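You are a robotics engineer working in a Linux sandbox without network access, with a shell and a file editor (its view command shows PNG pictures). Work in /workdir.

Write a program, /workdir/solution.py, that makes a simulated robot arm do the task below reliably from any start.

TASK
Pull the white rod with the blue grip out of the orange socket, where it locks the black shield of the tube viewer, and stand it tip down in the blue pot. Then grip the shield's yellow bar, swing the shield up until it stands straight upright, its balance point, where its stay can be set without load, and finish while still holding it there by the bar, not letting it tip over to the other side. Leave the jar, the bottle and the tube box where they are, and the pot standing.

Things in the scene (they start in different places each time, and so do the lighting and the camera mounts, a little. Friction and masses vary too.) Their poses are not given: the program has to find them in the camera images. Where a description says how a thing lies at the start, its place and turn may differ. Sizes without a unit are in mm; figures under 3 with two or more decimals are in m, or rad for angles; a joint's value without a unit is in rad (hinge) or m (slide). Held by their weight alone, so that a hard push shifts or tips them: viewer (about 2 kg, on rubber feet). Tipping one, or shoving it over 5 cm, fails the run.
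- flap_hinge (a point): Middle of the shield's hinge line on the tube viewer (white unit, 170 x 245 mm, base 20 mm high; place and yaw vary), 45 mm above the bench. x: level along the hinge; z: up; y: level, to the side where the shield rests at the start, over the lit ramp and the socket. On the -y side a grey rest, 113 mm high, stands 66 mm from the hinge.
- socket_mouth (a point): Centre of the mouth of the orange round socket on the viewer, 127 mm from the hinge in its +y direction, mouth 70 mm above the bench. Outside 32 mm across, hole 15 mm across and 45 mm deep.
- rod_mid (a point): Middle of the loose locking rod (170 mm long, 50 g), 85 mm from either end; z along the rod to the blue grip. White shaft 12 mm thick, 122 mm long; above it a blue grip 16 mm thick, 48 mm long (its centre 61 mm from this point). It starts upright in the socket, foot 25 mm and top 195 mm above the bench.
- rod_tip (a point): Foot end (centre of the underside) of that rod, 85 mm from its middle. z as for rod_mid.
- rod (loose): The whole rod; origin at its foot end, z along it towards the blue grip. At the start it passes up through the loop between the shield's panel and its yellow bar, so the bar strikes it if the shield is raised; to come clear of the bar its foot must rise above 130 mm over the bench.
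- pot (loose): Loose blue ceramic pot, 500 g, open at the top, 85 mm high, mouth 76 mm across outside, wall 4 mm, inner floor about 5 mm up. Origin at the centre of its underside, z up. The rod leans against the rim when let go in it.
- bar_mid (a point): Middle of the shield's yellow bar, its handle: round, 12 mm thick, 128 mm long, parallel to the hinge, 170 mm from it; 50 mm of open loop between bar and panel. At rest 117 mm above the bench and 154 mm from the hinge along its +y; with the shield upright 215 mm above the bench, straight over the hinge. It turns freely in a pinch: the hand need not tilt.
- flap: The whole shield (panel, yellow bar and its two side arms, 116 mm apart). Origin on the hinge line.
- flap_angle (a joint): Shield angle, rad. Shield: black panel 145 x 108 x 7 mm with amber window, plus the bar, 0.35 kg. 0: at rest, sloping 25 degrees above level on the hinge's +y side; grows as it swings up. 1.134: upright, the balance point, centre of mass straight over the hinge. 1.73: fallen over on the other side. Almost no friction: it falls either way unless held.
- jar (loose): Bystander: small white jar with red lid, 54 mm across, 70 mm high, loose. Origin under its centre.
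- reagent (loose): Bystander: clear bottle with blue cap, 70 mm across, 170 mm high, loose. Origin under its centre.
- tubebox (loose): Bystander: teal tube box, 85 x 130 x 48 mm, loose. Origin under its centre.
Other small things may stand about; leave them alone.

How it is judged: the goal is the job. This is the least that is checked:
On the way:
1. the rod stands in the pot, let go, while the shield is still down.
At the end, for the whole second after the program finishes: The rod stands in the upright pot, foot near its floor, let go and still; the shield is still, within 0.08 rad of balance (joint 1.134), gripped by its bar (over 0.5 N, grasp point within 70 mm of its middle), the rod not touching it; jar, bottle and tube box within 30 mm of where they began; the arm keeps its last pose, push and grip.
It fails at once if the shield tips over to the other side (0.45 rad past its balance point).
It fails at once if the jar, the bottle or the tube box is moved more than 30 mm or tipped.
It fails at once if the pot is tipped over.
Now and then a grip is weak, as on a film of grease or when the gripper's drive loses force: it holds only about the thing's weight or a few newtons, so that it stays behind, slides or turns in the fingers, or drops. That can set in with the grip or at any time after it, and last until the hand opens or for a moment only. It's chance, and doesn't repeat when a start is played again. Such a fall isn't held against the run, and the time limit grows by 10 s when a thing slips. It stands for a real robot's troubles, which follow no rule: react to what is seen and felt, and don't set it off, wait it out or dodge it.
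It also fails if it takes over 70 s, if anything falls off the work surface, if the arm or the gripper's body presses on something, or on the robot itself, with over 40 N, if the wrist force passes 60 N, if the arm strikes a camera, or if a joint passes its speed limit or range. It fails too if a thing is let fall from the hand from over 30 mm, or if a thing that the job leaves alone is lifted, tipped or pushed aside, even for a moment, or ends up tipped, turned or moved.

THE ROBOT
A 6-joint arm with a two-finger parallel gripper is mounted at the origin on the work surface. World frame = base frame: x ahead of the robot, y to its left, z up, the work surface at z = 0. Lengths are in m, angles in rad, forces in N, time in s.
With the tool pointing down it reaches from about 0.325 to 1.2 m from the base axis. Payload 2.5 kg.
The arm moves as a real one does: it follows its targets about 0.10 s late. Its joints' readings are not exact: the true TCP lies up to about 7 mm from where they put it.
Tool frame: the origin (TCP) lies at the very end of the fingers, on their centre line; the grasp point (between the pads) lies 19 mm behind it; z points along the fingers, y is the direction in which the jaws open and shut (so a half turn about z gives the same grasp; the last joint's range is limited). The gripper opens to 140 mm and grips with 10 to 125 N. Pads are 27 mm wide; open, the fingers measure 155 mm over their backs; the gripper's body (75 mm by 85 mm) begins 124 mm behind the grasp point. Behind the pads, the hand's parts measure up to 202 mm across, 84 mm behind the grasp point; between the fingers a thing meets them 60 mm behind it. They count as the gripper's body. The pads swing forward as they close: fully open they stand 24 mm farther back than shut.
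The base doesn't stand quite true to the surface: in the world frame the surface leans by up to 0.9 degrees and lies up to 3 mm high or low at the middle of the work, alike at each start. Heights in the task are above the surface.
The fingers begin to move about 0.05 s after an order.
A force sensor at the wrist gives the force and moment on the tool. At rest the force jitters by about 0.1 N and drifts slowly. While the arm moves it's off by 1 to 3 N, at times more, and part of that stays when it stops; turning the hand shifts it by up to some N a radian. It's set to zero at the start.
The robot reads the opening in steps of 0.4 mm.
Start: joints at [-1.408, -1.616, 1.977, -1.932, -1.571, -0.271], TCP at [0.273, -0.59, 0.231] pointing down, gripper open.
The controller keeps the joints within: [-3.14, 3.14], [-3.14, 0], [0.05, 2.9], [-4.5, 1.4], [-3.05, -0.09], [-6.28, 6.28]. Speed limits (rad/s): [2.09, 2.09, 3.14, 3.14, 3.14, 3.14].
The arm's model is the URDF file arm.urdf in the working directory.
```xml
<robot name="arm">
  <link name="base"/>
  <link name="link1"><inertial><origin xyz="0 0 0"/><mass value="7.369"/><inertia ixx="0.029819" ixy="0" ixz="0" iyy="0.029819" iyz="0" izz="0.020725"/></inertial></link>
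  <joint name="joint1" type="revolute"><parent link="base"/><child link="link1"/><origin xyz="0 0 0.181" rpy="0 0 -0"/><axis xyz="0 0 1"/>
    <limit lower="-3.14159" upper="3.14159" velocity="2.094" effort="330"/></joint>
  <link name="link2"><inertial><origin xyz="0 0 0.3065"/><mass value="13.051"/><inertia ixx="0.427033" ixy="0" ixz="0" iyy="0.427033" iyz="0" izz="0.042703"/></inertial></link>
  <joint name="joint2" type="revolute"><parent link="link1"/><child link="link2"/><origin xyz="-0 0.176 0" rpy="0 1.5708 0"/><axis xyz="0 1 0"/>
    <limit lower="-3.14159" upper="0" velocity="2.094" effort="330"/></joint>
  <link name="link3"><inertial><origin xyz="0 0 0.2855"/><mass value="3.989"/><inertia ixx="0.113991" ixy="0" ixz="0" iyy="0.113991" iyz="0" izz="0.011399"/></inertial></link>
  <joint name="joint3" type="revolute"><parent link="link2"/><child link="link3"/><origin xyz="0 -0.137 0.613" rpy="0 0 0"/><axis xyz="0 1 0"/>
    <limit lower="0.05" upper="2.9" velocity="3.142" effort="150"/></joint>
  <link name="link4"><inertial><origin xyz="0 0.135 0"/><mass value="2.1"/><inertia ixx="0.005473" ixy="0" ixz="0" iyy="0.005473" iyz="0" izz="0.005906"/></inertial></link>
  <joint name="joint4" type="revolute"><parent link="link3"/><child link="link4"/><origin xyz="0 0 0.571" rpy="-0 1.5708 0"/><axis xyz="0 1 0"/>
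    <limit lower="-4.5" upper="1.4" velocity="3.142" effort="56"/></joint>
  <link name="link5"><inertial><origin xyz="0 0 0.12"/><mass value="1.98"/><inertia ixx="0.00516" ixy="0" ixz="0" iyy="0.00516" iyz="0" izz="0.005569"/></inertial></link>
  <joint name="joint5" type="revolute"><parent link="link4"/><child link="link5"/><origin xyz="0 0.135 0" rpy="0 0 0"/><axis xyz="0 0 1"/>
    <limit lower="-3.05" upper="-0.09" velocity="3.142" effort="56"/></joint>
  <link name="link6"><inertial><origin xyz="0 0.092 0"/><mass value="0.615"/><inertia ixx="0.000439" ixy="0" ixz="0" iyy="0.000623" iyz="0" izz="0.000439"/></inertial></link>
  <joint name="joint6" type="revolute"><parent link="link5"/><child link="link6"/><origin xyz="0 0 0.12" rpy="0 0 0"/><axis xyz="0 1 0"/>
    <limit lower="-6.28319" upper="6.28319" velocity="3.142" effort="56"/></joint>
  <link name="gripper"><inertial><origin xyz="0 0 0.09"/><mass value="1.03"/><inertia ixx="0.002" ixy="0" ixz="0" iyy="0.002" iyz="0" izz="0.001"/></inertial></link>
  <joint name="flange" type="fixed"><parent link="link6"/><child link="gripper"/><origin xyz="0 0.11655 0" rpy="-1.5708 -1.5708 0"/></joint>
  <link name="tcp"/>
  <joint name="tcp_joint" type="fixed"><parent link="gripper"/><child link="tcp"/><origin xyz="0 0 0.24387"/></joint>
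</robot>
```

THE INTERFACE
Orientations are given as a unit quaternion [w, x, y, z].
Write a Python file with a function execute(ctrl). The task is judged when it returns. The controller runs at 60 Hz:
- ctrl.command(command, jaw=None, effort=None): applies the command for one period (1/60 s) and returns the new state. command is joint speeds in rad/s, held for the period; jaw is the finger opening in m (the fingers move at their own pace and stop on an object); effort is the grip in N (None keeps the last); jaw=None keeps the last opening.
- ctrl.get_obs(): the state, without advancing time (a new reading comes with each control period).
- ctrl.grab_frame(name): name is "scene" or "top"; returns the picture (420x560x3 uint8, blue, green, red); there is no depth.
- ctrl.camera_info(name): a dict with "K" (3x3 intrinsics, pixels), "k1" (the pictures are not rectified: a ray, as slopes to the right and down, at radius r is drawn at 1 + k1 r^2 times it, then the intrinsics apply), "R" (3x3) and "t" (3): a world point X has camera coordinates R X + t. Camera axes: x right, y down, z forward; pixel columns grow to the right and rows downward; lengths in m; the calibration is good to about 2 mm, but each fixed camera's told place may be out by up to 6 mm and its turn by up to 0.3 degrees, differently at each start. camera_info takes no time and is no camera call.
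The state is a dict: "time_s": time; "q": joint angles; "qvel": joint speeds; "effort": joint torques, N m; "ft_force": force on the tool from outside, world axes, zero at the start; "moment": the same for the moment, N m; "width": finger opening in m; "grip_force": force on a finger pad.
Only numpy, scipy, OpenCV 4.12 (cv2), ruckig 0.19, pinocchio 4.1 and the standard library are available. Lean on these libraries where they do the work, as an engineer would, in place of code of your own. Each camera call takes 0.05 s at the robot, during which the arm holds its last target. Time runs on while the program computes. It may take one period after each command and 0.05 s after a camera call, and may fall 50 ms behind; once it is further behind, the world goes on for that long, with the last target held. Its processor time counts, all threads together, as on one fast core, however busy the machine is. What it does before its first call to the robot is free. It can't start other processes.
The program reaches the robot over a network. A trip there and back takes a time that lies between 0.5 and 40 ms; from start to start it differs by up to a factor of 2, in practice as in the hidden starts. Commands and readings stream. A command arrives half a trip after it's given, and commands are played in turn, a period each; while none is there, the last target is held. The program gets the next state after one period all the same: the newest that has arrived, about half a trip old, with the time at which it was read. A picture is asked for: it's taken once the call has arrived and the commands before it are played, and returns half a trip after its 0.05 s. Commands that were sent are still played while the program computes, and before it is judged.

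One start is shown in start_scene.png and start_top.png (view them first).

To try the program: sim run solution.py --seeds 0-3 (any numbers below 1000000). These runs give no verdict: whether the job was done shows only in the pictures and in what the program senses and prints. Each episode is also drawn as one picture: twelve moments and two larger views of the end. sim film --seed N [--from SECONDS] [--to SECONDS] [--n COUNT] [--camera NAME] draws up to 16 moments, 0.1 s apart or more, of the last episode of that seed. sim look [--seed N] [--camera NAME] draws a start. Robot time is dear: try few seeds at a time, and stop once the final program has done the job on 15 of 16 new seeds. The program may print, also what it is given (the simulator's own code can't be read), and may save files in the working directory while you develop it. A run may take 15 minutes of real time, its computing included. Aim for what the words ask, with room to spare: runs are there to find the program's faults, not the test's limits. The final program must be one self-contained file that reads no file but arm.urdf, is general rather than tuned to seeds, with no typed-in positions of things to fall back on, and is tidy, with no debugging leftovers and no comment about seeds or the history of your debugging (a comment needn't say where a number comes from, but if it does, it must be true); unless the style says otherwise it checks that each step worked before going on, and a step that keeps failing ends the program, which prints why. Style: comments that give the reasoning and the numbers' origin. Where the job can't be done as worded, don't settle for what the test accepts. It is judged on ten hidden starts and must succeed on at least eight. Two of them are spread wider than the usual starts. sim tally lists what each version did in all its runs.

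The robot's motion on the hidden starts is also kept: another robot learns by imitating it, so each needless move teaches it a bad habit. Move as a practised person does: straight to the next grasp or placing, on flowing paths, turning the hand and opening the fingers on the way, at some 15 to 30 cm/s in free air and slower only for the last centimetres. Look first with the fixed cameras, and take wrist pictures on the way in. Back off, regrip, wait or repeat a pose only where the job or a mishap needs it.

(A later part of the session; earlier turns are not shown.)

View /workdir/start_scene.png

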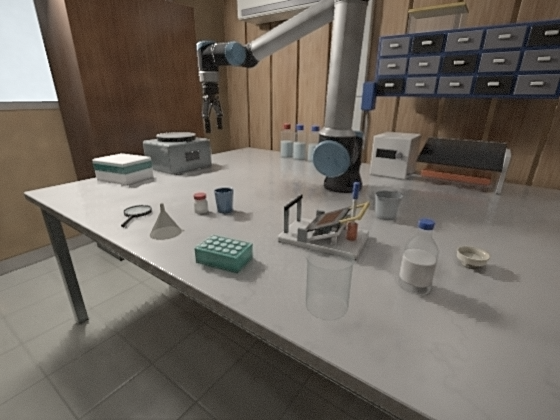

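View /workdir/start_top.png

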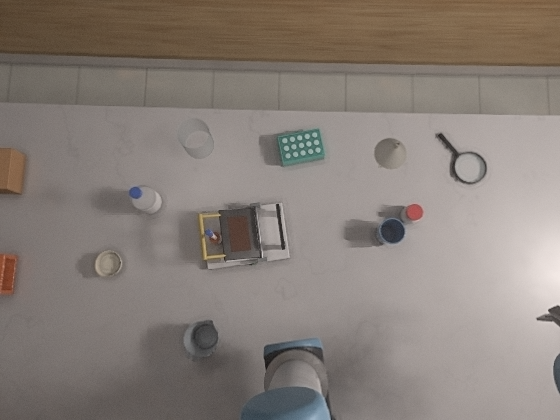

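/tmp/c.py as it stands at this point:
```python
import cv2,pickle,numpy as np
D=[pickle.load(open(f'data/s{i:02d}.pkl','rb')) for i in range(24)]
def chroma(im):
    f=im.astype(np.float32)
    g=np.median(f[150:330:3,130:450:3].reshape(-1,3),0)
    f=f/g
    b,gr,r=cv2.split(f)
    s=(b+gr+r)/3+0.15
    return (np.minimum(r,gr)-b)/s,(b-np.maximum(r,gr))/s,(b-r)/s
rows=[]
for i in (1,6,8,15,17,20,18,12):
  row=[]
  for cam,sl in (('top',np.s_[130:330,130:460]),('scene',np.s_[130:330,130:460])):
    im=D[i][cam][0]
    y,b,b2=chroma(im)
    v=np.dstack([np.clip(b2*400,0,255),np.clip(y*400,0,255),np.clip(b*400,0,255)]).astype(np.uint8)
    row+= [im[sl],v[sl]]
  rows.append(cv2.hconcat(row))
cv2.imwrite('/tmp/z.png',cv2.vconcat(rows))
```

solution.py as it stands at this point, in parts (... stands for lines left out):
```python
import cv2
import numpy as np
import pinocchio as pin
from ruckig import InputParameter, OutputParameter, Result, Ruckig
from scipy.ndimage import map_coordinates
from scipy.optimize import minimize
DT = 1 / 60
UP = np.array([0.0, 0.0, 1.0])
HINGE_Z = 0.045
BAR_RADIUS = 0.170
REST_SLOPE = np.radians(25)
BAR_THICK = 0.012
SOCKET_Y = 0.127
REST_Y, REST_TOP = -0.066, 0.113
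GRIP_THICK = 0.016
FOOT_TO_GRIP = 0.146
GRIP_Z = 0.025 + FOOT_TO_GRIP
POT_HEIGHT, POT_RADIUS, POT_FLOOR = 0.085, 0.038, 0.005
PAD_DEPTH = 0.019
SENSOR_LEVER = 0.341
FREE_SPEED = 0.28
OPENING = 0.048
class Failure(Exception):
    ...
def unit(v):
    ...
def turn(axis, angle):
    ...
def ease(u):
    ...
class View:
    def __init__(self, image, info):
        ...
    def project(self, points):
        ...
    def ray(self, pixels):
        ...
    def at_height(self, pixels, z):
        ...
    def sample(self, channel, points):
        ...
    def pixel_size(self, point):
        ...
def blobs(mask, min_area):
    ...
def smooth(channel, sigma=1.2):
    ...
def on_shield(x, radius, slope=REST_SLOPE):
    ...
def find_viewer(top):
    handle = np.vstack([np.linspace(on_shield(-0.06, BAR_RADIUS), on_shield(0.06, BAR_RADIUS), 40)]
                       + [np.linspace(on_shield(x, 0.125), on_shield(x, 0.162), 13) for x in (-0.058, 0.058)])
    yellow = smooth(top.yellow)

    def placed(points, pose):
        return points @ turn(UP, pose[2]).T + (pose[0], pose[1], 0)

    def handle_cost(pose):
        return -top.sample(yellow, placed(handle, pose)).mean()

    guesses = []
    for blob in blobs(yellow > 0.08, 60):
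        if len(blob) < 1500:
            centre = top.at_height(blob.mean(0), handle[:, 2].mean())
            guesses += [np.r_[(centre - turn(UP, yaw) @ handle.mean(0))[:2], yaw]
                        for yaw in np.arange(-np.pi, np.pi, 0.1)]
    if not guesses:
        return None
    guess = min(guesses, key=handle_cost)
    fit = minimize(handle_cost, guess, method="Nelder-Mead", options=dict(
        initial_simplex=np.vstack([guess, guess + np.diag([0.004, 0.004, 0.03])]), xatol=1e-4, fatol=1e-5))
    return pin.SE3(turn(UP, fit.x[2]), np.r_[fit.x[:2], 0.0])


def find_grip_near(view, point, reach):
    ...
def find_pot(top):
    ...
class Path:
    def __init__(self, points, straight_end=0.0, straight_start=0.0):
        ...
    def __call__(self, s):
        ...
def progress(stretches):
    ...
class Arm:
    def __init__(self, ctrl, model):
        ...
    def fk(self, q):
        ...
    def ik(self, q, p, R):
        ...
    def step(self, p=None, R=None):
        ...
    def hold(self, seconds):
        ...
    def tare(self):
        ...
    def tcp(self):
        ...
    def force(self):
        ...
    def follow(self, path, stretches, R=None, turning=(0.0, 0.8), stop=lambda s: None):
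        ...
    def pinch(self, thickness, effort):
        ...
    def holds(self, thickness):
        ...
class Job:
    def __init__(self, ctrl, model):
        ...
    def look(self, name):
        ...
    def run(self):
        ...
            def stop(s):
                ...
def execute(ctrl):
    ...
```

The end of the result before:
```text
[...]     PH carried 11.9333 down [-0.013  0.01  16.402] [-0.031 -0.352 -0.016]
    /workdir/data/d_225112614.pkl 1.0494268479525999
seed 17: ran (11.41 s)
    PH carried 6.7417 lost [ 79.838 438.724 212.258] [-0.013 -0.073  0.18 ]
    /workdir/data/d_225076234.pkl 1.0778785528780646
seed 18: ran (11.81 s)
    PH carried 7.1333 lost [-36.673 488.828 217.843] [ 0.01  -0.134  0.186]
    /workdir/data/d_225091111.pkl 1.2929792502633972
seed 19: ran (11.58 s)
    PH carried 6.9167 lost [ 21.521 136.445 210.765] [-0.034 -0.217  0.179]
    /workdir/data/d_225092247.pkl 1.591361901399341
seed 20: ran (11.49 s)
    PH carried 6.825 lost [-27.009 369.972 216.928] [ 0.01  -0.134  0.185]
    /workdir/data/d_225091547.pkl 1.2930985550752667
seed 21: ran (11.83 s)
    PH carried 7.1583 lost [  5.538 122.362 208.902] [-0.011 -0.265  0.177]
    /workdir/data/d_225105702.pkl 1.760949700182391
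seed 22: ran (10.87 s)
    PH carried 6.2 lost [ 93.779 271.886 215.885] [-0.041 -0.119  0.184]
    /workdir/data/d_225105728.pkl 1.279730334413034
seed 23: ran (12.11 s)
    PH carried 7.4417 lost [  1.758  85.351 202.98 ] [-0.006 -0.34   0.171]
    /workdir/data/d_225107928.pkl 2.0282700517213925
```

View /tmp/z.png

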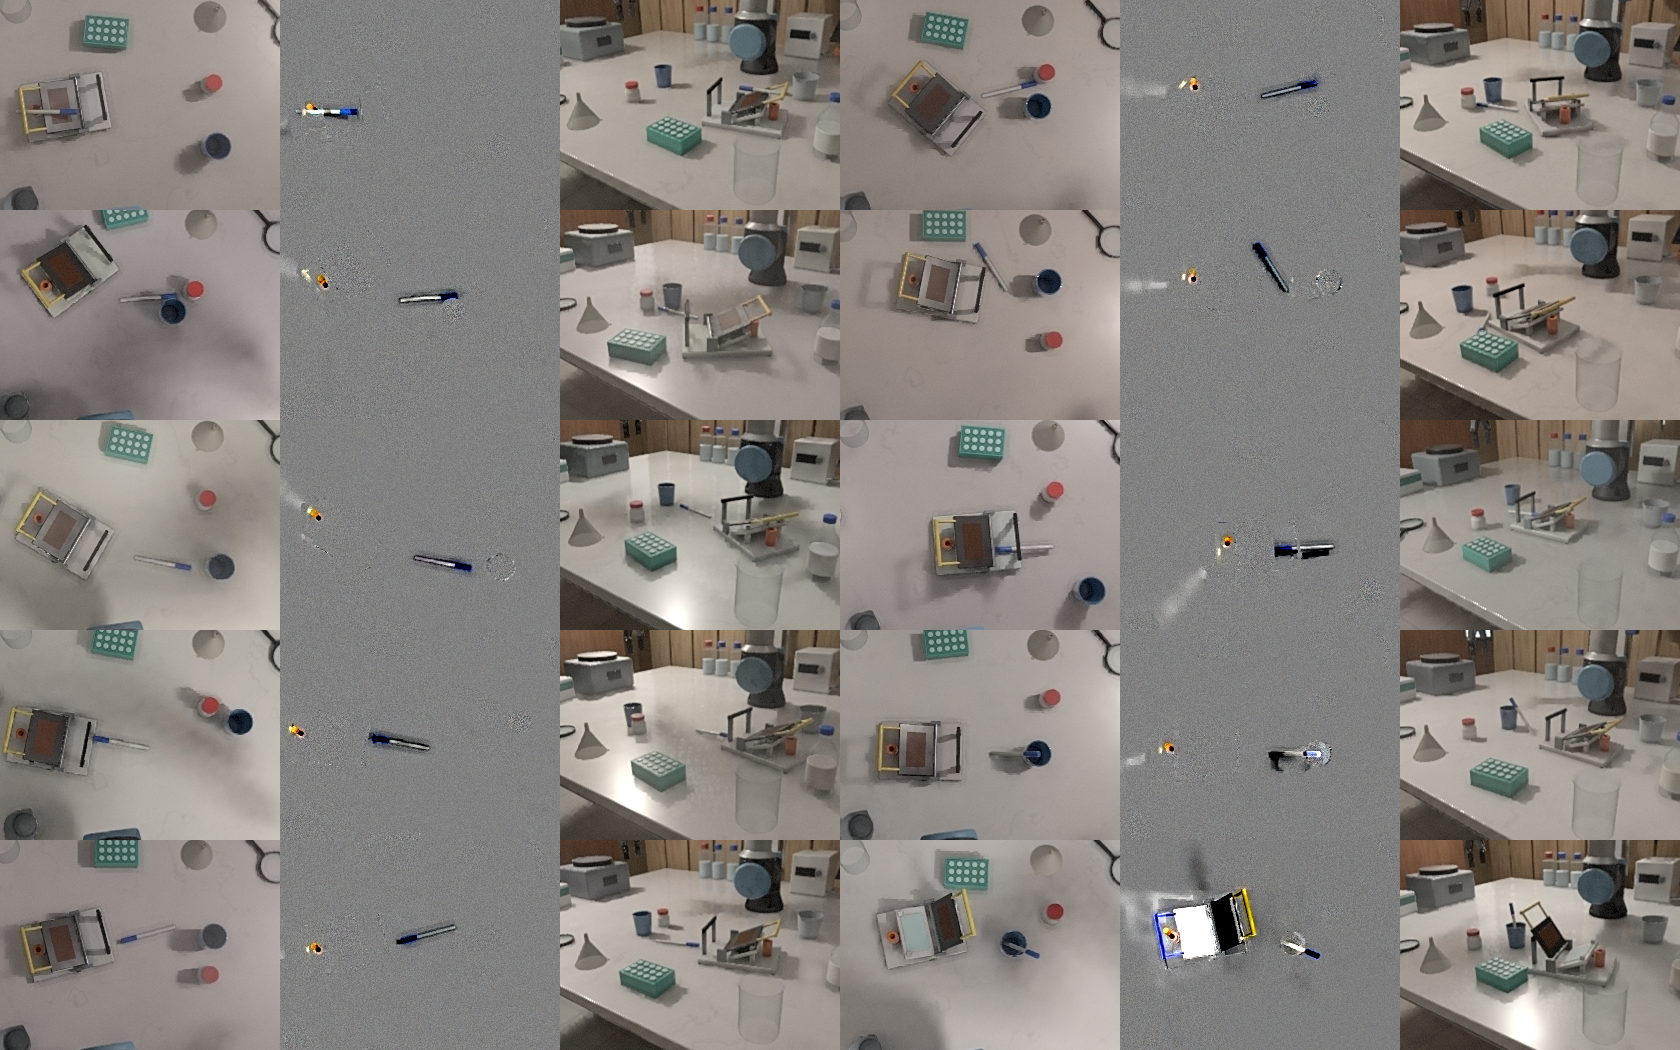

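```bash
cd /workdir; cat > solution.py <<'E'
"""Move the locking rod from the tube viewer's socket into the pot, then hold the shield upright.

Plan
  1. The top camera finds the viewer (by its yellow handle), the rod's grip and the pot.
  2. Cameras and joint readings together are off by up to a centimetre, most of half a pad. So, once
     the hand is round the rod, the top camera measures the blue cap on the wrist. The difference
     from where the joints put that cap corrects this grasp and every later goal.
  3. The rod is pulled straight up, carried over in one arc and set on the pot's floor by touch.
  4. The bar is pinched across the hinge, so it is caged between the pads: the hand's place alone
     sets the shield's angle. The hand then follows the bar's arc without tilting.
Finger opening and pad force are watched while anything is held. A weak grip is renewed, and a
dropped rod is found with both cameras and picked up where it lies.

Units are m, rad, N and s. Sizes of things and of the hand are the task sheet's unless noted.
"""
import itertools
from typing import NamedTuple

import cv2
import numpy as np
import pinocchio as pin
from ruckig import InputParameter, OutputParameter, Result, Ruckig
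from scipy.ndimage import map_coordinates
from scipy.optimize import minimize
from scipy.spatial import cKDTree

DT = 1 / 60
UP = np.array([0.0, 0.0, 1.0])

# The viewer's frame: origin on the bench under the hinge's middle, x along the hinge, y to the socket.
HINGE_Z = 0.045
BAR_RADIUS = 0.170              # hinge to bar
BAR_THICK = 0.012
PANEL_RADIUS = 0.120            # the open loop takes the outer 50 mm
SLOPE_DOWN, SLOPE_UPRIGHT = np.radians(25), np.radians(90)      # shield, above level
SOCKET_Y, SOCKET_DEPTH = 0.127, 0.045
BASE_X, BASE_TOP = 0.085, 0.020
BASE_Y = (-0.082, 0.163)        # 245 mm long; where it lies along y is read off top pictures

# Places along the rod are measured from its foot.
ROD_LENGTH, SHAFT_LENGTH, GRIP_AT = 0.170, 0.122, 0.146
SHAFT_THICK, GRIP_THICK = 0.012, 0.016
GRIP_Z = 0.025 + GRIP_AT        # centre of the grip, with the rod in the socket
POT_HEIGHT, POT_RADIUS, POT_FLOOR = 0.085, 0.038, 0.005

PAD_HALF_WIDTH = 0.0135
# Things are held 5 mm deeper than the nominal grasp point (19 mm behind the tips): the pads then
# cover all of the rod's grip, and the bar has room to roll towards the tips during the swing.
HOLD_DEPTH = 0.024
SENSOR_LEVER = 0.341            # link6 origin to grasp point (URDF); matches measured moment / force
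CAP_BEHIND_TCP, CAP_RADIUS = 0.396, 0.044       # wrist cap, on the tool axis; fitted to top pictures

FREE_SPEED = 0.28
NEAR_SPEED = 0.12               # the last centimetres before a grasp
TOUCH_SPEED = 0.025             # feeling for a surface: the stiff arm builds up about 20 N even so
TURN_RATE = 1.2
GRIP_FORCE = 15.0               # ample for 50 g, yet the pads slip before the wrist is overloaded
TOUCH_FORCE = 4.0               # above the 1 to 3 N the sensor is off in motion
JAM_FORCE = 18.0                # about the viewer's weight: any more could shift it
WIDE_OPENING = 0.048            # 16 mm to spare on each side of the grip, before the cap is measured
SIDE_ROOM = 0.010               # to spare on each side of a thing, after that
CARRY_Z = 0.32                  # corner height of the carry: the foot clears the bar even if the rod slides
ATTEMPTS = 4


class Failure(Exception):
    """The job cannot go on; the message says why."""


def unit(vector):
    return vector / np.linalg.norm(vector)


def turn(axis, angle):
    return pin.exp3(np.asarray(axis, float) * angle)


def ease(share):
    share = np.clip(share, 0.0, 1.0)
    return share * share * (3 - 2 * share)


def on_shield(x, radius, slope=SLOPE_DOWN):
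    """A point of the shield in the viewer's frame."""
    return np.array([x, radius * np.cos(slope), HINGE_Z + radius * np.sin(slope)])


def handle_points():
    """The yellow U at rest, in the viewer's frame: the bar and its two side arms."""
    bar = np.linspace(on_shield(-0.06, BAR_RADIUS), on_shield(0.06, BAR_RADIUS), 40)
    arms = [np.linspace(on_shield(x, 0.125), on_shield(x, 0.162), 13) for x in (-0.058, 0.058)]
    return np.vstack([bar] + arms)


class Rod(NamedTuple):
    foot: np.ndarray
    axis: np.ndarray            # unit vector from the foot to the grip

    def at(self, distance):
        return self.foot + distance * self.axis


# --------------------------------------------------------------------------------------- seeing

class View:
    """One picture with its camera's geometry and the colour measures used to find things."""

    def __init__(self, image, info):
        self.K, self.k1 = np.array(info["K"]), float(info["k1"])
        self.R, self.t = np.array(info["R"]), np.array(info["t"])
        self.eye = -self.R.T @ self.t
        # The grey bench fills the middle of both pictures; dividing by it takes out the lighting.
        bench = np.median(image[150:330:4, 130:450:4].reshape(-1, 3), axis=0)
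        self.colour = image * (1 / bench).astype(np.float32)
        b, g, r = cv2.split(self.colour)
        self.grey = (b + g + r) / 3
        shade = self.grey + 0.15        # the floor keeps noise in black parts from counting as colour
        self.yellow = np.maximum(np.minimum(g - b - 0.5 * np.abs(r - g), r - b), 0)     # not orange
        self.blue = (b - np.maximum(r, g)) / shade                  # pot, wrist cap; not teal
        self.deep_blue = np.minimum(b + r - 2 * g, b - r) / shade   # grip, bottle cap; not the robot

    def project(self, points):
        local = np.asarray(points) @ self.R.T + self.t
        slopes = local[..., :2] / local[..., 2:]
        slopes = slopes * (1 + self.k1 * (slopes ** 2).sum(-1, keepdims=True))
        return slopes * np.diag(self.K)[:2] + self.K[:2, 2]

    def at_height(self, pixels, z):
        """The points at height z that are drawn at these pixels."""
        slopes = drawn = (np.asarray(pixels, float) - self.K[:2, 2]) / np.diag(self.K)[:2]
        for _ in range(4):
            slopes = drawn / (1 + self.k1 * (slopes ** 2).sum(-1, keepdims=True))
        rays = np.concatenate([slopes, np.ones_like(slopes[..., :1])], -1) @ self.R
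        return self.eye + rays * (z - self.eye[2]) / rays[..., 2:]

    def change_since(self, earlier):
        """0 where the picture is as before (to within noise), rising to 1 where it clearly is not."""
        difference = np.abs(smooth(self.colour - earlier.colour, 0.8)).max(axis=2)
        return np.clip((smooth(difference) - 0.025) / 0.05, 0, 1)


def smooth(channel, sigma=1.2):
    return cv2.GaussianBlur(channel, (0, 0), sigma)


def sample(channel, pixels):
    return map_coordinates(channel, [pixels[..., 1], pixels[..., 0]], order=1, mode="nearest")


def blobs(mask, min_area):
    """The pixels (column, row) of each connected patch of the mask."""
    count, labels, stats, _ = cv2.connectedComponentsWithStats(mask.astype(np.uint8))
    for label in range(1, count):
        x, y, width, height, area = stats[label]
        if area >= min_area:
            yield np.argwhere(labels[y:y + height, x:x + width] == label)[:, ::-1] + (x, y)


def refine(cost, guess, steps):
    simplex = np.vstack([guess, guess + np.diag(steps)])
    return minimize(cost, guess, method="Nelder-Mead",
                    options=dict(initial_simplex=simplex, xatol=2e-4, fatol=1e-3, maxfev=400))


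def find_viewer(top):
    """The viewer's pose, by laying the handle's U over the yellow in the picture; None if unseen."""
    handle, yellow = handle_points(), smooth(top.yellow)

    def cost(pose):
        return -sample(yellow, top.project(handle @ turn(UP, pose[2]).T + (*pose[:2], 0))).mean()

    guesses = []
    for blob in blobs(yellow > 0.08, 60):
        if len(blob) < 1500:        # the handle covers some 400 pixels; larger patches are furniture
            centre = top.at_height(blob.mean(0), handle[:, 2].mean())
            guesses += [np.r_[(centre - turn(UP, yaw) @ handle.mean(0))[:2], yaw]
                        for yaw in np.arange(-np.pi, np.pi, 0.1)]
    # A true U has the rod's grip standing in it.
    for guess in sorted(guesses, key=cost)[:10]:
        pose = refine(cost, guess, [0.004, 0.004, 0.03]).x
        viewer = pin.SE3(turn(UP, pose[2]), np.r_[pose[:2], 0.0])
        if find_grip_near(top, viewer * np.array([0, SOCKET_Y, GRIP_Z]), 0.02) is not None:
            return viewer
    return None


def find_grip_near(view, point, reach):
    """The pixel at the centre of the blue grip, looked for within reach of a point; None if unseen."""
    centre = np.round(view.project(point)).astype(int)
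    radius = int(reach * view.K[0, 0] / np.linalg.norm(point - view.eye))
    left, upper = np.maximum(centre - radius, 0)
    right, lower = np.maximum(centre + radius + 1, 0)
    patch = view.deep_blue[upper:lower, left:right]
    if patch.size == 0 or patch.max() < 0.1:
        return None
    blob = max(blobs(patch > 0.45 * patch.max(), 8), key=len, default=None)
    return None if blob is None else blob.mean(0) + (left, upper)


def find_pot(top):
    """The centre of the pot's underside: the blue patch most like its round mouth; None if unseen."""
    blue = smooth(top.blue)
    pot, least_misfit = None, 0.35
    for blob in blobs(blue > 0.04, 200):
        strength = blue[blob[:, 1], blob[:, 0]]
        blob = blob[strength > 0.5 * np.percentile(strength, 75)]   # half height marks the true edge
        outline = cv2.convexHull(top.at_height(blob, POT_HEIGHT)[:, :2].astype(np.float32))
        centre, radius = cv2.minEnclosingCircle(outline)
        misfit = abs(radius / POT_RADIUS - 1) + 1 - cv2.contourArea(outline) / (np.pi * radius ** 2)
        if misfit < least_misfit and np.hypot(*centre) > 0.25:      # the robot's base is blue too
            pot, least_misfit = np.r_[centre, 0.0], misfit
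    return pot


def find_wrist_cap(top, expected):
    """The centre of the round blue cap on the wrist, hand pointing down; None if it isn't there."""
    blue = smooth(top.blue * (top.grey + 0.15), 0.8)
    angles = np.linspace(0, 2 * np.pi, 72, endpoint=False)
    spokes = np.c_[np.cos(angles), np.sin(angles), np.zeros_like(angles)]
    level = np.median(sample(blue, top.project(expected + 0.02 * spokes)))
    if level < 0.03:
        return None
    # Walk out along each spoke to the cap's edge.
    radii = np.arange(0.02, 0.07, 0.0005)
    outside = sample(blue, top.project(expected + radii[:, None, None] * spokes)) < level / 2
    edge = expected[:2] + radii[outside.argmax(axis=0), None] * spokes[:, :2]

    def misses(centre):
        return np.abs(np.linalg.norm(edge - centre, axis=1) - CAP_RADIUS)

    # Absolute misses, so that the bottle's cap touching the outline does not pull the fit.
    centre = refine(lambda c: misses(c).mean(), expected[:2], [0.004, 0.004]).x
    return np.r_[centre, expected[2]] if np.median(misses(centre)) < 0.003 else None


def support_height(viewer, points):
    """Height of what a rod would lie on at these points: bench, viewer's base or lowered panel."""
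    x, y, _ = np.moveaxis((points - viewer.translation) @ viewer.rotation, -1, 0)
    on_base = (np.abs(x) < BASE_X) & (y > BASE_Y[0]) & (y < BASE_Y[1])
    on_panel = (np.abs(x) < 0.072) & (y > 0) & (y < PANEL_RADIUS * np.cos(SLOPE_DOWN))
    return np.where(on_panel, HINGE_Z + 0.004 + y * np.tan(SLOPE_DOWN), BASE_TOP * on_base)


def find_loose_rod(views, earlier_views, viewer):
    """The pose of a dropped rod from (top, scene) pictures and those from the start; None if unseen.

    What has changed since the start and is deep blue is the grip; what has changed and is a thin
    bright line is the shaft. The pose that covers most of both, in both pictures, is taken. Where the
    scene camera cannot see the rod, a slight pull downwards settles it on whatever lies below.
    """
    evidence = []
    for view, earlier in zip(views, earlier_views):
        changed = view.change_since(earlier)
        line = smooth(view.grey, 1.0) - smooth(view.grey, 3.0)
        shaft = changed * (0.4 + 0.6 * np.clip(line / 0.06, -0.6, 1))
        grip = changed * np.clip(smooth(view.deep_blue, 0.8) / 0.15, 0, 1.5)
        evidence.append((shaft * (1 - np.minimum(grip, 1)), grip))
    places = np.linspace(0.005, ROD_LENGTH - 0.005, 17)
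    is_grip = places > SHAFT_LENGTH

    def axes(poses):
        heading, slope = poses[..., 3], poses[..., 4]
        return np.stack([np.cos(heading) * np.cos(slope), np.sin(heading) * np.cos(slope), np.sin(slope)], -1)

    def cost(poses):
        """Poses are (grip centre, heading, slope); the cost is minus the pixels of rod explained."""
        points = poses[..., None, :3] + (places - GRIP_AT)[:, None] * axes(poses)[..., None, :]
        sunk = np.maximum(support_height(viewer, points) + SHAFT_THICK / 2 - points[..., 2], 0)
        total = 1500 * sunk.mean(-1) + 40 * points[..., 2].mean(-1)
        for view, (shaft, grip) in zip(views, evidence):
            pixels = view.project(points)
            seen = sample(shaft, pixels[..., ~is_grip, :]).sum(-1) + 1.5 * sample(grip, pixels[..., is_grip, :]).sum(-1)
            length = np.linalg.norm(pixels[..., -1, :] - pixels[..., 0, :], axis=-1)
            total -= (seen / len(places) - 0.15) * np.maximum(length, 15)
        return total

    directions = np.array(list(itertools.product(np.radians(np.arange(0, 360, 6)),
                                                 np.radians([-25, -10, 0, 10, 25, 40, 55, 70, 85]))))
    fits = []
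    for blob in sorted(blobs(evidence[0][1] > 0.5, 12), key=len)[-3:]:
        centres = [views[0].at_height(blob.mean(0), z) for z in np.arange(0.008, 0.18, 0.012)]
        poses = np.vstack([np.c_[np.tile(centre, (len(directions), 1)), directions] for centre in centres])
        fits += [refine(cost, pose, [0.004, 0.004, 0.008, 0.05, 0.1]) for pose in poses[np.argsort(cost(poses))[:2]]]
    best = min(fits, key=lambda fit: fit.fun, default=None)
    if best is None or best.fun > -10:
        return None
    return Rod(best.x[:3] - GRIP_AT * axes(best.x), axes(best.x))


def obstacle_points(top, viewer, pot):
    """Points on the viewer, the pot and the three bystanders, for planning round them.

    The viewer's posts are sized from pictures. Loose things are drawn 6 mm too large, since they
    must not be touched at all.
    """
    def block(low, high):
        return np.stack(np.meshgrid(*[np.linspace(a, b, int((b - a) / 0.006) + 1) for a, b in zip(low, high)]),
                        -1).reshape(-1, 3)

    def drum(centre, radius, height):
        angles = np.linspace(0, 2 * np.pi, 36, endpoint=False)
        wall = [(radius, z) for z in np.arange(height, 0, -0.008)] + [(radius / 2, height)]
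        return np.vstack([np.c_[centre[0] + r * np.cos(angles), centre[1] + r * np.sin(angles), np.full(36, z)]
                          for r, z in wall])

    parts = [block((-BASE_X, BASE_Y[0], BASE_TOP), (BASE_X, BASE_Y[1], BASE_TOP)),
             block((-0.065, -0.072, 0.103), (0.065, -0.060, 0.113)),                # the rest's top
             drum((0, SOCKET_Y), 0.016, 0.070), handle_points() + BAR_THICK / 2 * UP]
    parts += [np.linspace(on_shield(-0.072, r), on_shield(0.072, r), 25) + 0.004 * UP
              for r in np.linspace(0, PANEL_RADIUS, 20)]
    parts += [drum((x, -0.066), 0.008, 0.113) for x in (-0.058, 0.058)]             # the rest's posts
    parts += [drum((x, 0), 0.012, 0.060) for x in (-0.078, 0.078)]                  # the hinge's posts
    parts = [np.vstack(parts) @ viewer.rotation.T + viewer.translation]

    margin = 0.006
    b, g, r = cv2.split(smooth(top.colour))
    parts.append(drum(pot, POT_RADIUS + margin, POT_HEIGHT))
    for lid in blobs(r - g > 0.35, 100):
        parts.append(drum(top.at_height(lid.mean(0), 0.070), 0.027 + margin, 0.070 + margin))
    for cap in blobs(smooth(top.deep_blue) > 0.15, 60):
        centre = top.at_height(cap.mean(0), 0.170)
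        if np.linalg.norm(top.at_height(cap.mean(0), POT_HEIGHT)[:2] - pot[:2]) > POT_RADIUS:
            parts.append(drum(centre, 0.035 + margin, 0.170 + margin))
    for box in blobs(cv2.dilate(g - r, np.ones((5, 5))) > 0.2, 400):
        lid = top.at_height(box[::3], 0.048)
        parts += [lid + margin * UP, lid - 0.02 * UP]
    return np.vstack(parts)


# --------------------------------------------------------------------------------------- moving

class Path:
    """A line through points with its corners rounded, addressed by the distance along it."""

    def __init__(self, points, straight_start=0.0, straight_end=0.0):
        pieces, u = [points[0]], np.linspace(0, 1, 60)[:, None]
        for i in range(1, len(points) - 1):
            corner, ends = points[i], []
            for other, is_end, straight in ((points[i - 1], i == 1, straight_start),
                                            (points[i + 1], i == len(points) - 2, straight_end)):
                leg = max(np.linalg.norm(other - corner), 1e-9)
                rounded = np.clip(leg - straight if is_end else leg / 2, 0, 0.15)
                ends.append(corner + (other - corner) * rounded / leg)
            pieces.append((1 - u) ** 2 * ends[0] + 2 * u * (1 - u) * corner + u ** 2 * ends[1])
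        self.points = np.vstack(pieces + [points[-1]])
        self.distances = np.r_[0, np.cumsum(np.linalg.norm(np.diff(self.points, axis=0), axis=1))]
        self.length = self.distances[-1]

    def __call__(self, distance):
        return np.array([np.interp(distance, self.distances, column) for column in self.points.T])


def progress(stretches):
    """The distance covered at each period, jerk limited, for stretches of (end distance, top speed)."""
    ends = np.r_[0, [end for end, _ in stretches]]
    stretches = [s for s, before in zip(stretches, np.maximum.accumulate(ends)) if s[0] > before + 1e-4]
    generator, state, output = Ruckig(1, DT), InputParameter(1), OutputParameter(1)
    state.max_acceleration, state.max_jerk = [0.8], [6.0]
    for i, (end, speed) in enumerate(stretches):
        state.max_velocity, state.target_position, state.target_velocity = [speed], [end], [0.0]
        if i + 1 < len(stretches):
            # Hand over at a speed that the shorter of the two stretches can gain or lose.
            room = max(min(end - state.current_position[0], stretches[i + 1][0] - end), 0)
            state.target_velocity = [min(speed, stretches[i + 1][1], np.sqrt(0.5 * room))]
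        result = Result.Working
        while result == Result.Working:
            result = generator.update(state, output)
            output.pass_to_input(state)
            yield output.new_position[0]


class Arm:
    """Cartesian control of the hand. p, R, q, jaw and effort are the targets last sent."""

    def __init__(self, ctrl, model):
        self.ctrl, self.model, self.data = ctrl, model, model.createData()
        self.frame = model.getFrameId("tcp")
        self.obs = ctrl.get_obs()
        self.q = np.array(self.obs["q"])
        self.p, self.R = self.fk(self.q)
        self.jaw, self.effort = self.obs["width"], GRIP_FORCE
        self.wrench, self.zero = np.zeros(6), np.zeros(6)
        self.weak_periods = 0

    def fk(self, q):
        pin.framesForwardKinematics(self.model, self.data, q)
        pose = self.data.oMf[self.frame]
        return pose.translation.copy(), pose.rotation.copy()

    def ik(self, q, p, R):
        """Joints for a pose close to that of q (two damped Newton steps)."""
        for _ in range(2):
            at, facing = self.fk(q)
            J = pin.computeFrameJacobian(self.model, self.data, q, self.frame, pin.LOCAL_WORLD_ALIGNED)
            q = q + J.T @ np.linalg.solve(J @ J.T + 1e-6 * np.eye(6), np.r_[p - at, pin.log3(R @ facing.T)])
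        return q

    def rehearse(self, q, p, R):
        """The joints after a direct move from q to a pose; None if it nears a limit or the base."""
        p0, R0 = self.fk(q)
        swing = pin.log3(R @ R0.T)
        for share in np.linspace(0, 1, 13)[1:]:
            at, facing = p0 + share * (p - p0), pin.exp3(share * swing) @ R0
            q = self.ik(q, at, facing)
            wrist = at - (SENSOR_LEVER + 0.019) * facing[:, 2]
            room = min((q - self.model.lowerPositionLimit).min(), (self.model.upperPositionLimit - q).min())
            if room < 0.2 or np.hypot(*wrist[:2]) < 0.3:
                return None
        return q if np.linalg.norm(self.fk(q)[0] - p) < 0.002 else None

    def step(self, p=None, R=None):
        """Send one period's move towards a pose and take in the new readings."""
        self.p = self.p if p is None else p
        self.R = self.R if R is None else R
        speed = (self.ik(self.q, self.p, self.R) - self.q) / DT
        speed /= max(1.0, np.max(np.abs(speed) / (0.75 * self.model.velocityLimit)))
        self.q = self.q + speed * DT
        self.obs = self.ctrl.command(speed, self.jaw, self.effort)
        self.wrench += 0.4 * (np.r_[self.obs["ft_force"], self.obs["moment"]] - self.wrench)
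        self.weak_periods = self.weak_periods + 1 if self.obs["grip_force"] < 0.3 * self.effort else 0

    def hold(self, seconds):
        for _ in range(round(seconds / DT)):
            self.step()

    def stop(self):
        """Stay where the hand really is, rather than at the target, which runs 0.1 s ahead."""
        self.step(self.tcp)

    def tare(self):
        self.zero = self.wrench.copy()

    @property
    def tcp(self):
        return self.fk(np.array(self.obs["q"]))[0]

    @property
    def force(self):
        """Force on the fingers. Across them it is taken from the moment, which is far less noisy."""
        wrench, along = self.wrench - self.zero, self.R[:, 2]
        return np.cross(wrench[3:], along) / SENSOR_LEVER + along * (wrench[:3] @ along)

    @property
    def jammed(self):
        return np.linalg.norm((self.wrench - self.zero)[:3]) > JAM_FORCE

    @property
    def grip_is_weak(self):
        return self.weak_periods >= 3

    def holds(self, thickness):
        return self.obs["width"] > thickness - 0.006

    def follow(self, path, stretches, R=None, turning=None):
        """Move along a path, yielding the distance after each period so the caller can watch and stop.

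        The hand turns to R between the two distances in `turning` (by default the first 80 %).
        """
        start = self.R
        swing = np.zeros(3) if R is None else pin.log3(R @ start.T)
        begin, end = turning or (0.0, 0.8 * path.length)
        span = max(end - begin, 1e-3)
        limit = TURN_RATE * span / max(1.5 * np.linalg.norm(swing), 1e-6)   # easing peaks at 1.5 x mean
        for distance in progress([(until, min(speed, limit)) for until, speed in stretches]):
            self.step(path(distance), pin.exp3(ease((distance - begin) / span) * swing) @ start)
            yield distance

    def slide(self, goal, speed):
        """A short straight move that ends early, and then says so, if the fingers press on something."""
        path = Path([self.p, goal])
        for _ in self.follow(path, [(path.length, speed)]):
            if self.force @ unit(path.points[0] - goal) > TOUCH_FORCE:
                self.stop()
                return True
        return False

    def open(self, opening):
        self.jaw = opening
        for _ in range(round(0.6 / DT)):
            self.step()
            if self.obs["width"] > opening - 0.004:
                break

    def pinch(self, thickness, effort=GRIP_FORCE, shift=np.zeros(3), centring=True):
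        """Close on a thing, moving by `shift` meanwhile. True if it is then held firmly.

        If one pad touches first, the fingers slow down and the hand gives way, so that it centres
        itself on the thing rather than pushing it. Once both pads touch, contact is too stiff for
        the arm's 0.1 s lag and the gain is taken down.
        """
        self.tare()
        self.effort, start, firm = effort, self.p, 0
        across, give = self.R[:, 1], 0.0
        for period in range(round(2.5 / DT)):
            push = self.force @ across if centring else 0.0
            push -= np.clip(push, -0.4, 0.4)        # the hand's own inertia reads as this much
            gap = self.obs["width"] - thickness
            rate = 0.05 * np.clip(1 - abs(push) / 1.5, 0.1, 1) if gap > 0.0005 else 0.1
            self.jaw = max(0.0, self.jaw - rate * DT)
            give += np.clip(np.interp(gap, [0, 0.004], [0.0005, 0.008]) * push, -0.025, 0.025) * DT
            self.step(start + ease(period * DT / 0.4) * shift + give * across)
            firm = firm + 1 if self.obs["grip_force"] > 0.6 * effort and gap < 0.005 else 0
            if firm >= 4 or not self.holds(thickness) or self.jaw == 0.0 and self.weak_periods > 0:
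                break
        self.jaw = 0.0
        return firm > 0 and self.holds(thickness)


def hand_clearance(obstacles, p, R, opening):
    """Distance from the hand at a pose to the nearest obstacle point (at most 20 mm).

    The hand is three boxes: pads, linkage and body. The linkage's size is read off scene pictures.
    """
    near = np.abs((obstacles.data[obstacles.query_ball_point(p - 0.1 * R[:, 2], 0.2)] - p) @ R
                  + np.array([0, 0, 0.5]))      # tips at 0.5, so that depth keeps its sign
    clearance = 0.02
    for half_x, half_y, front, back in ((PAD_HALF_WIDTH, opening / 2 + 0.009, 0.0, 0.06),
                                        (0.02, opening / 2 + 0.04, 0.06, 0.14), (0.05, 0.06, 0.14, 0.3)):
        outside = np.c_[near[:, 0] - half_x, near[:, 1] - half_y,
                        np.maximum(near[:, 2] - (0.5 - front), 0.5 - back - near[:, 2])]
        clearance = np.linalg.norm(np.maximum(outside, 0), axis=1).min(initial=clearance)
    return clearance
E
cat > /tmp/loc.py <<'E'
import sys; sys.path.insert(0,'/workdir')
import pickle,glob,cv2,numpy as np,solution as S,time
np.set_printoptions(precision=3,suppress=True)
r=[]
for f in sorted(glob.glob('data/d_*')):
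    d=pickle.load(open(f,'rb'));P=d['P']
    T0,S0,T1,S1=S.View(P[0][1],d['top']),S.View(P[1][1],d['scene']),S.View(P[-2][1],d['top']),S.View(P[-1][1],d['scene'])
    v=S.find_viewer(T0); pot=S.find_pot(T0); g=T0.at_height(S.find_grip_near(T0,v*np.array([0,.127,.171]),.02),.171)
    sh=S.find_grip_near(S0,g,.04)-S0.project(g)
    for x in (S0,S1): x.K[:2,2]+=sh
    t=time.time(); rod=S.find_loose_rod((T1,S1),(T0,S0),v); print(f,rod,time.time()-t)
    ob=S.obstacle_points(T0,v,pot); row=[]
    for V,im in((T1,P[-2][1]),(S1,P[-1][1])):
        c=V.project(rod.at(.085)); k=4; A=np.array([[k,0,200-k*c[0]],[0,k,160-k*c[1]]])
        z=cv2.warpAffine(im,A,(400,320),flags=cv2.INTER_CUBIC)
        for s in (0,.06,.122,.17): cv2.circle(z,tuple(int(x) for x in A@np.r_[V.project(rod.at(s)),1]),2,(0,0,255),-1)
        row.append(z)
    r.append(cv2.hconcat(row))
cv2.imwrite('/tmp/z.png',cv2.hconcat([cv2.vconcat(r[:5]),cv2.vconcat(r[5:10])]))
row=[]
for V,im in((T0,P[0][1]),(S0,P[1][1])):
    z=cv2.resize(im,None,fx=4,fy=4,interpolation=cv2.INTER_CUBIC)
    for u in V.project(ob[::2])*4+1.5:
        if 0<u[0]<2240 and 0<u[1]<1680: z[int(u[1]),int(u[0])]=(0,255,0)
    row.append(z[450:1150,500:1900])
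cv2.imwrite('/tmp/z2.png',cv2.vconcat(row)); print(len(ob))
E
python3 /tmp/loc.py
```

View /tmp/z.png

View /tmp/z2.png

```text
data/d_225076234.pkl Rod(foot=array([0.501, 0.319, 0.107]), axis=array([ 0.02 , -0.996, -0.092])) 0.11560368537902832
data/d_225076945.pkl Rod(foot=array([ 0.569, -0.004,  0.006]), axis=array([ 0.127, -0.992,  0.   ])) 0.09664249420166016
data/d_225077656.pkl Rod(foot=array([ 0.436, -0.024,  0.014]), axis=array([-0.169, -0.986, -0.009])) 0.09830975532531738
data/d_225091111.pkl Rod(foot=array([ 0.487, -0.069,  0.02 ]), axis=array([0.155, 0.986, 0.057])) 0.12012100219726562
data/d_225091547.pkl Rod(foot=array([ 0.588, -0.186,  0.009]), axis=array([-0.252,  0.967, -0.027])) 0.09314131736755371
data/d_225092247.pkl Rod(foot=array([ 0.583, -0.071,  0.012]), axis=array([ 0.257, -0.966,  0.007])) 0.12041425704956055
data/d_225105702.pkl Rod(foot=array([ 0.633, -0.153,  0.005]), axis=array([0.848, 0.525, 0.071])) 0.18923234939575195
data/d_225105728.pkl Rod(foot=array([ 0.479, -0.25 ,  0.027]), axis=array([-0.079,  0.997,  0.02 ])) 0.12752223014831543
data/d_225107928.pkl Rod(foot=array([ 0.483, -0.087,  0.026]), axis=array([-0.114, -0.815,  0.569])) 0.12694692611694336
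data/d_225112614.pkl Rod(foot=array([ 0.566, -0.056,  0.087]), axis=array([-0.384, -0.856,  0.347])) 0.19861340522766113
7095
```

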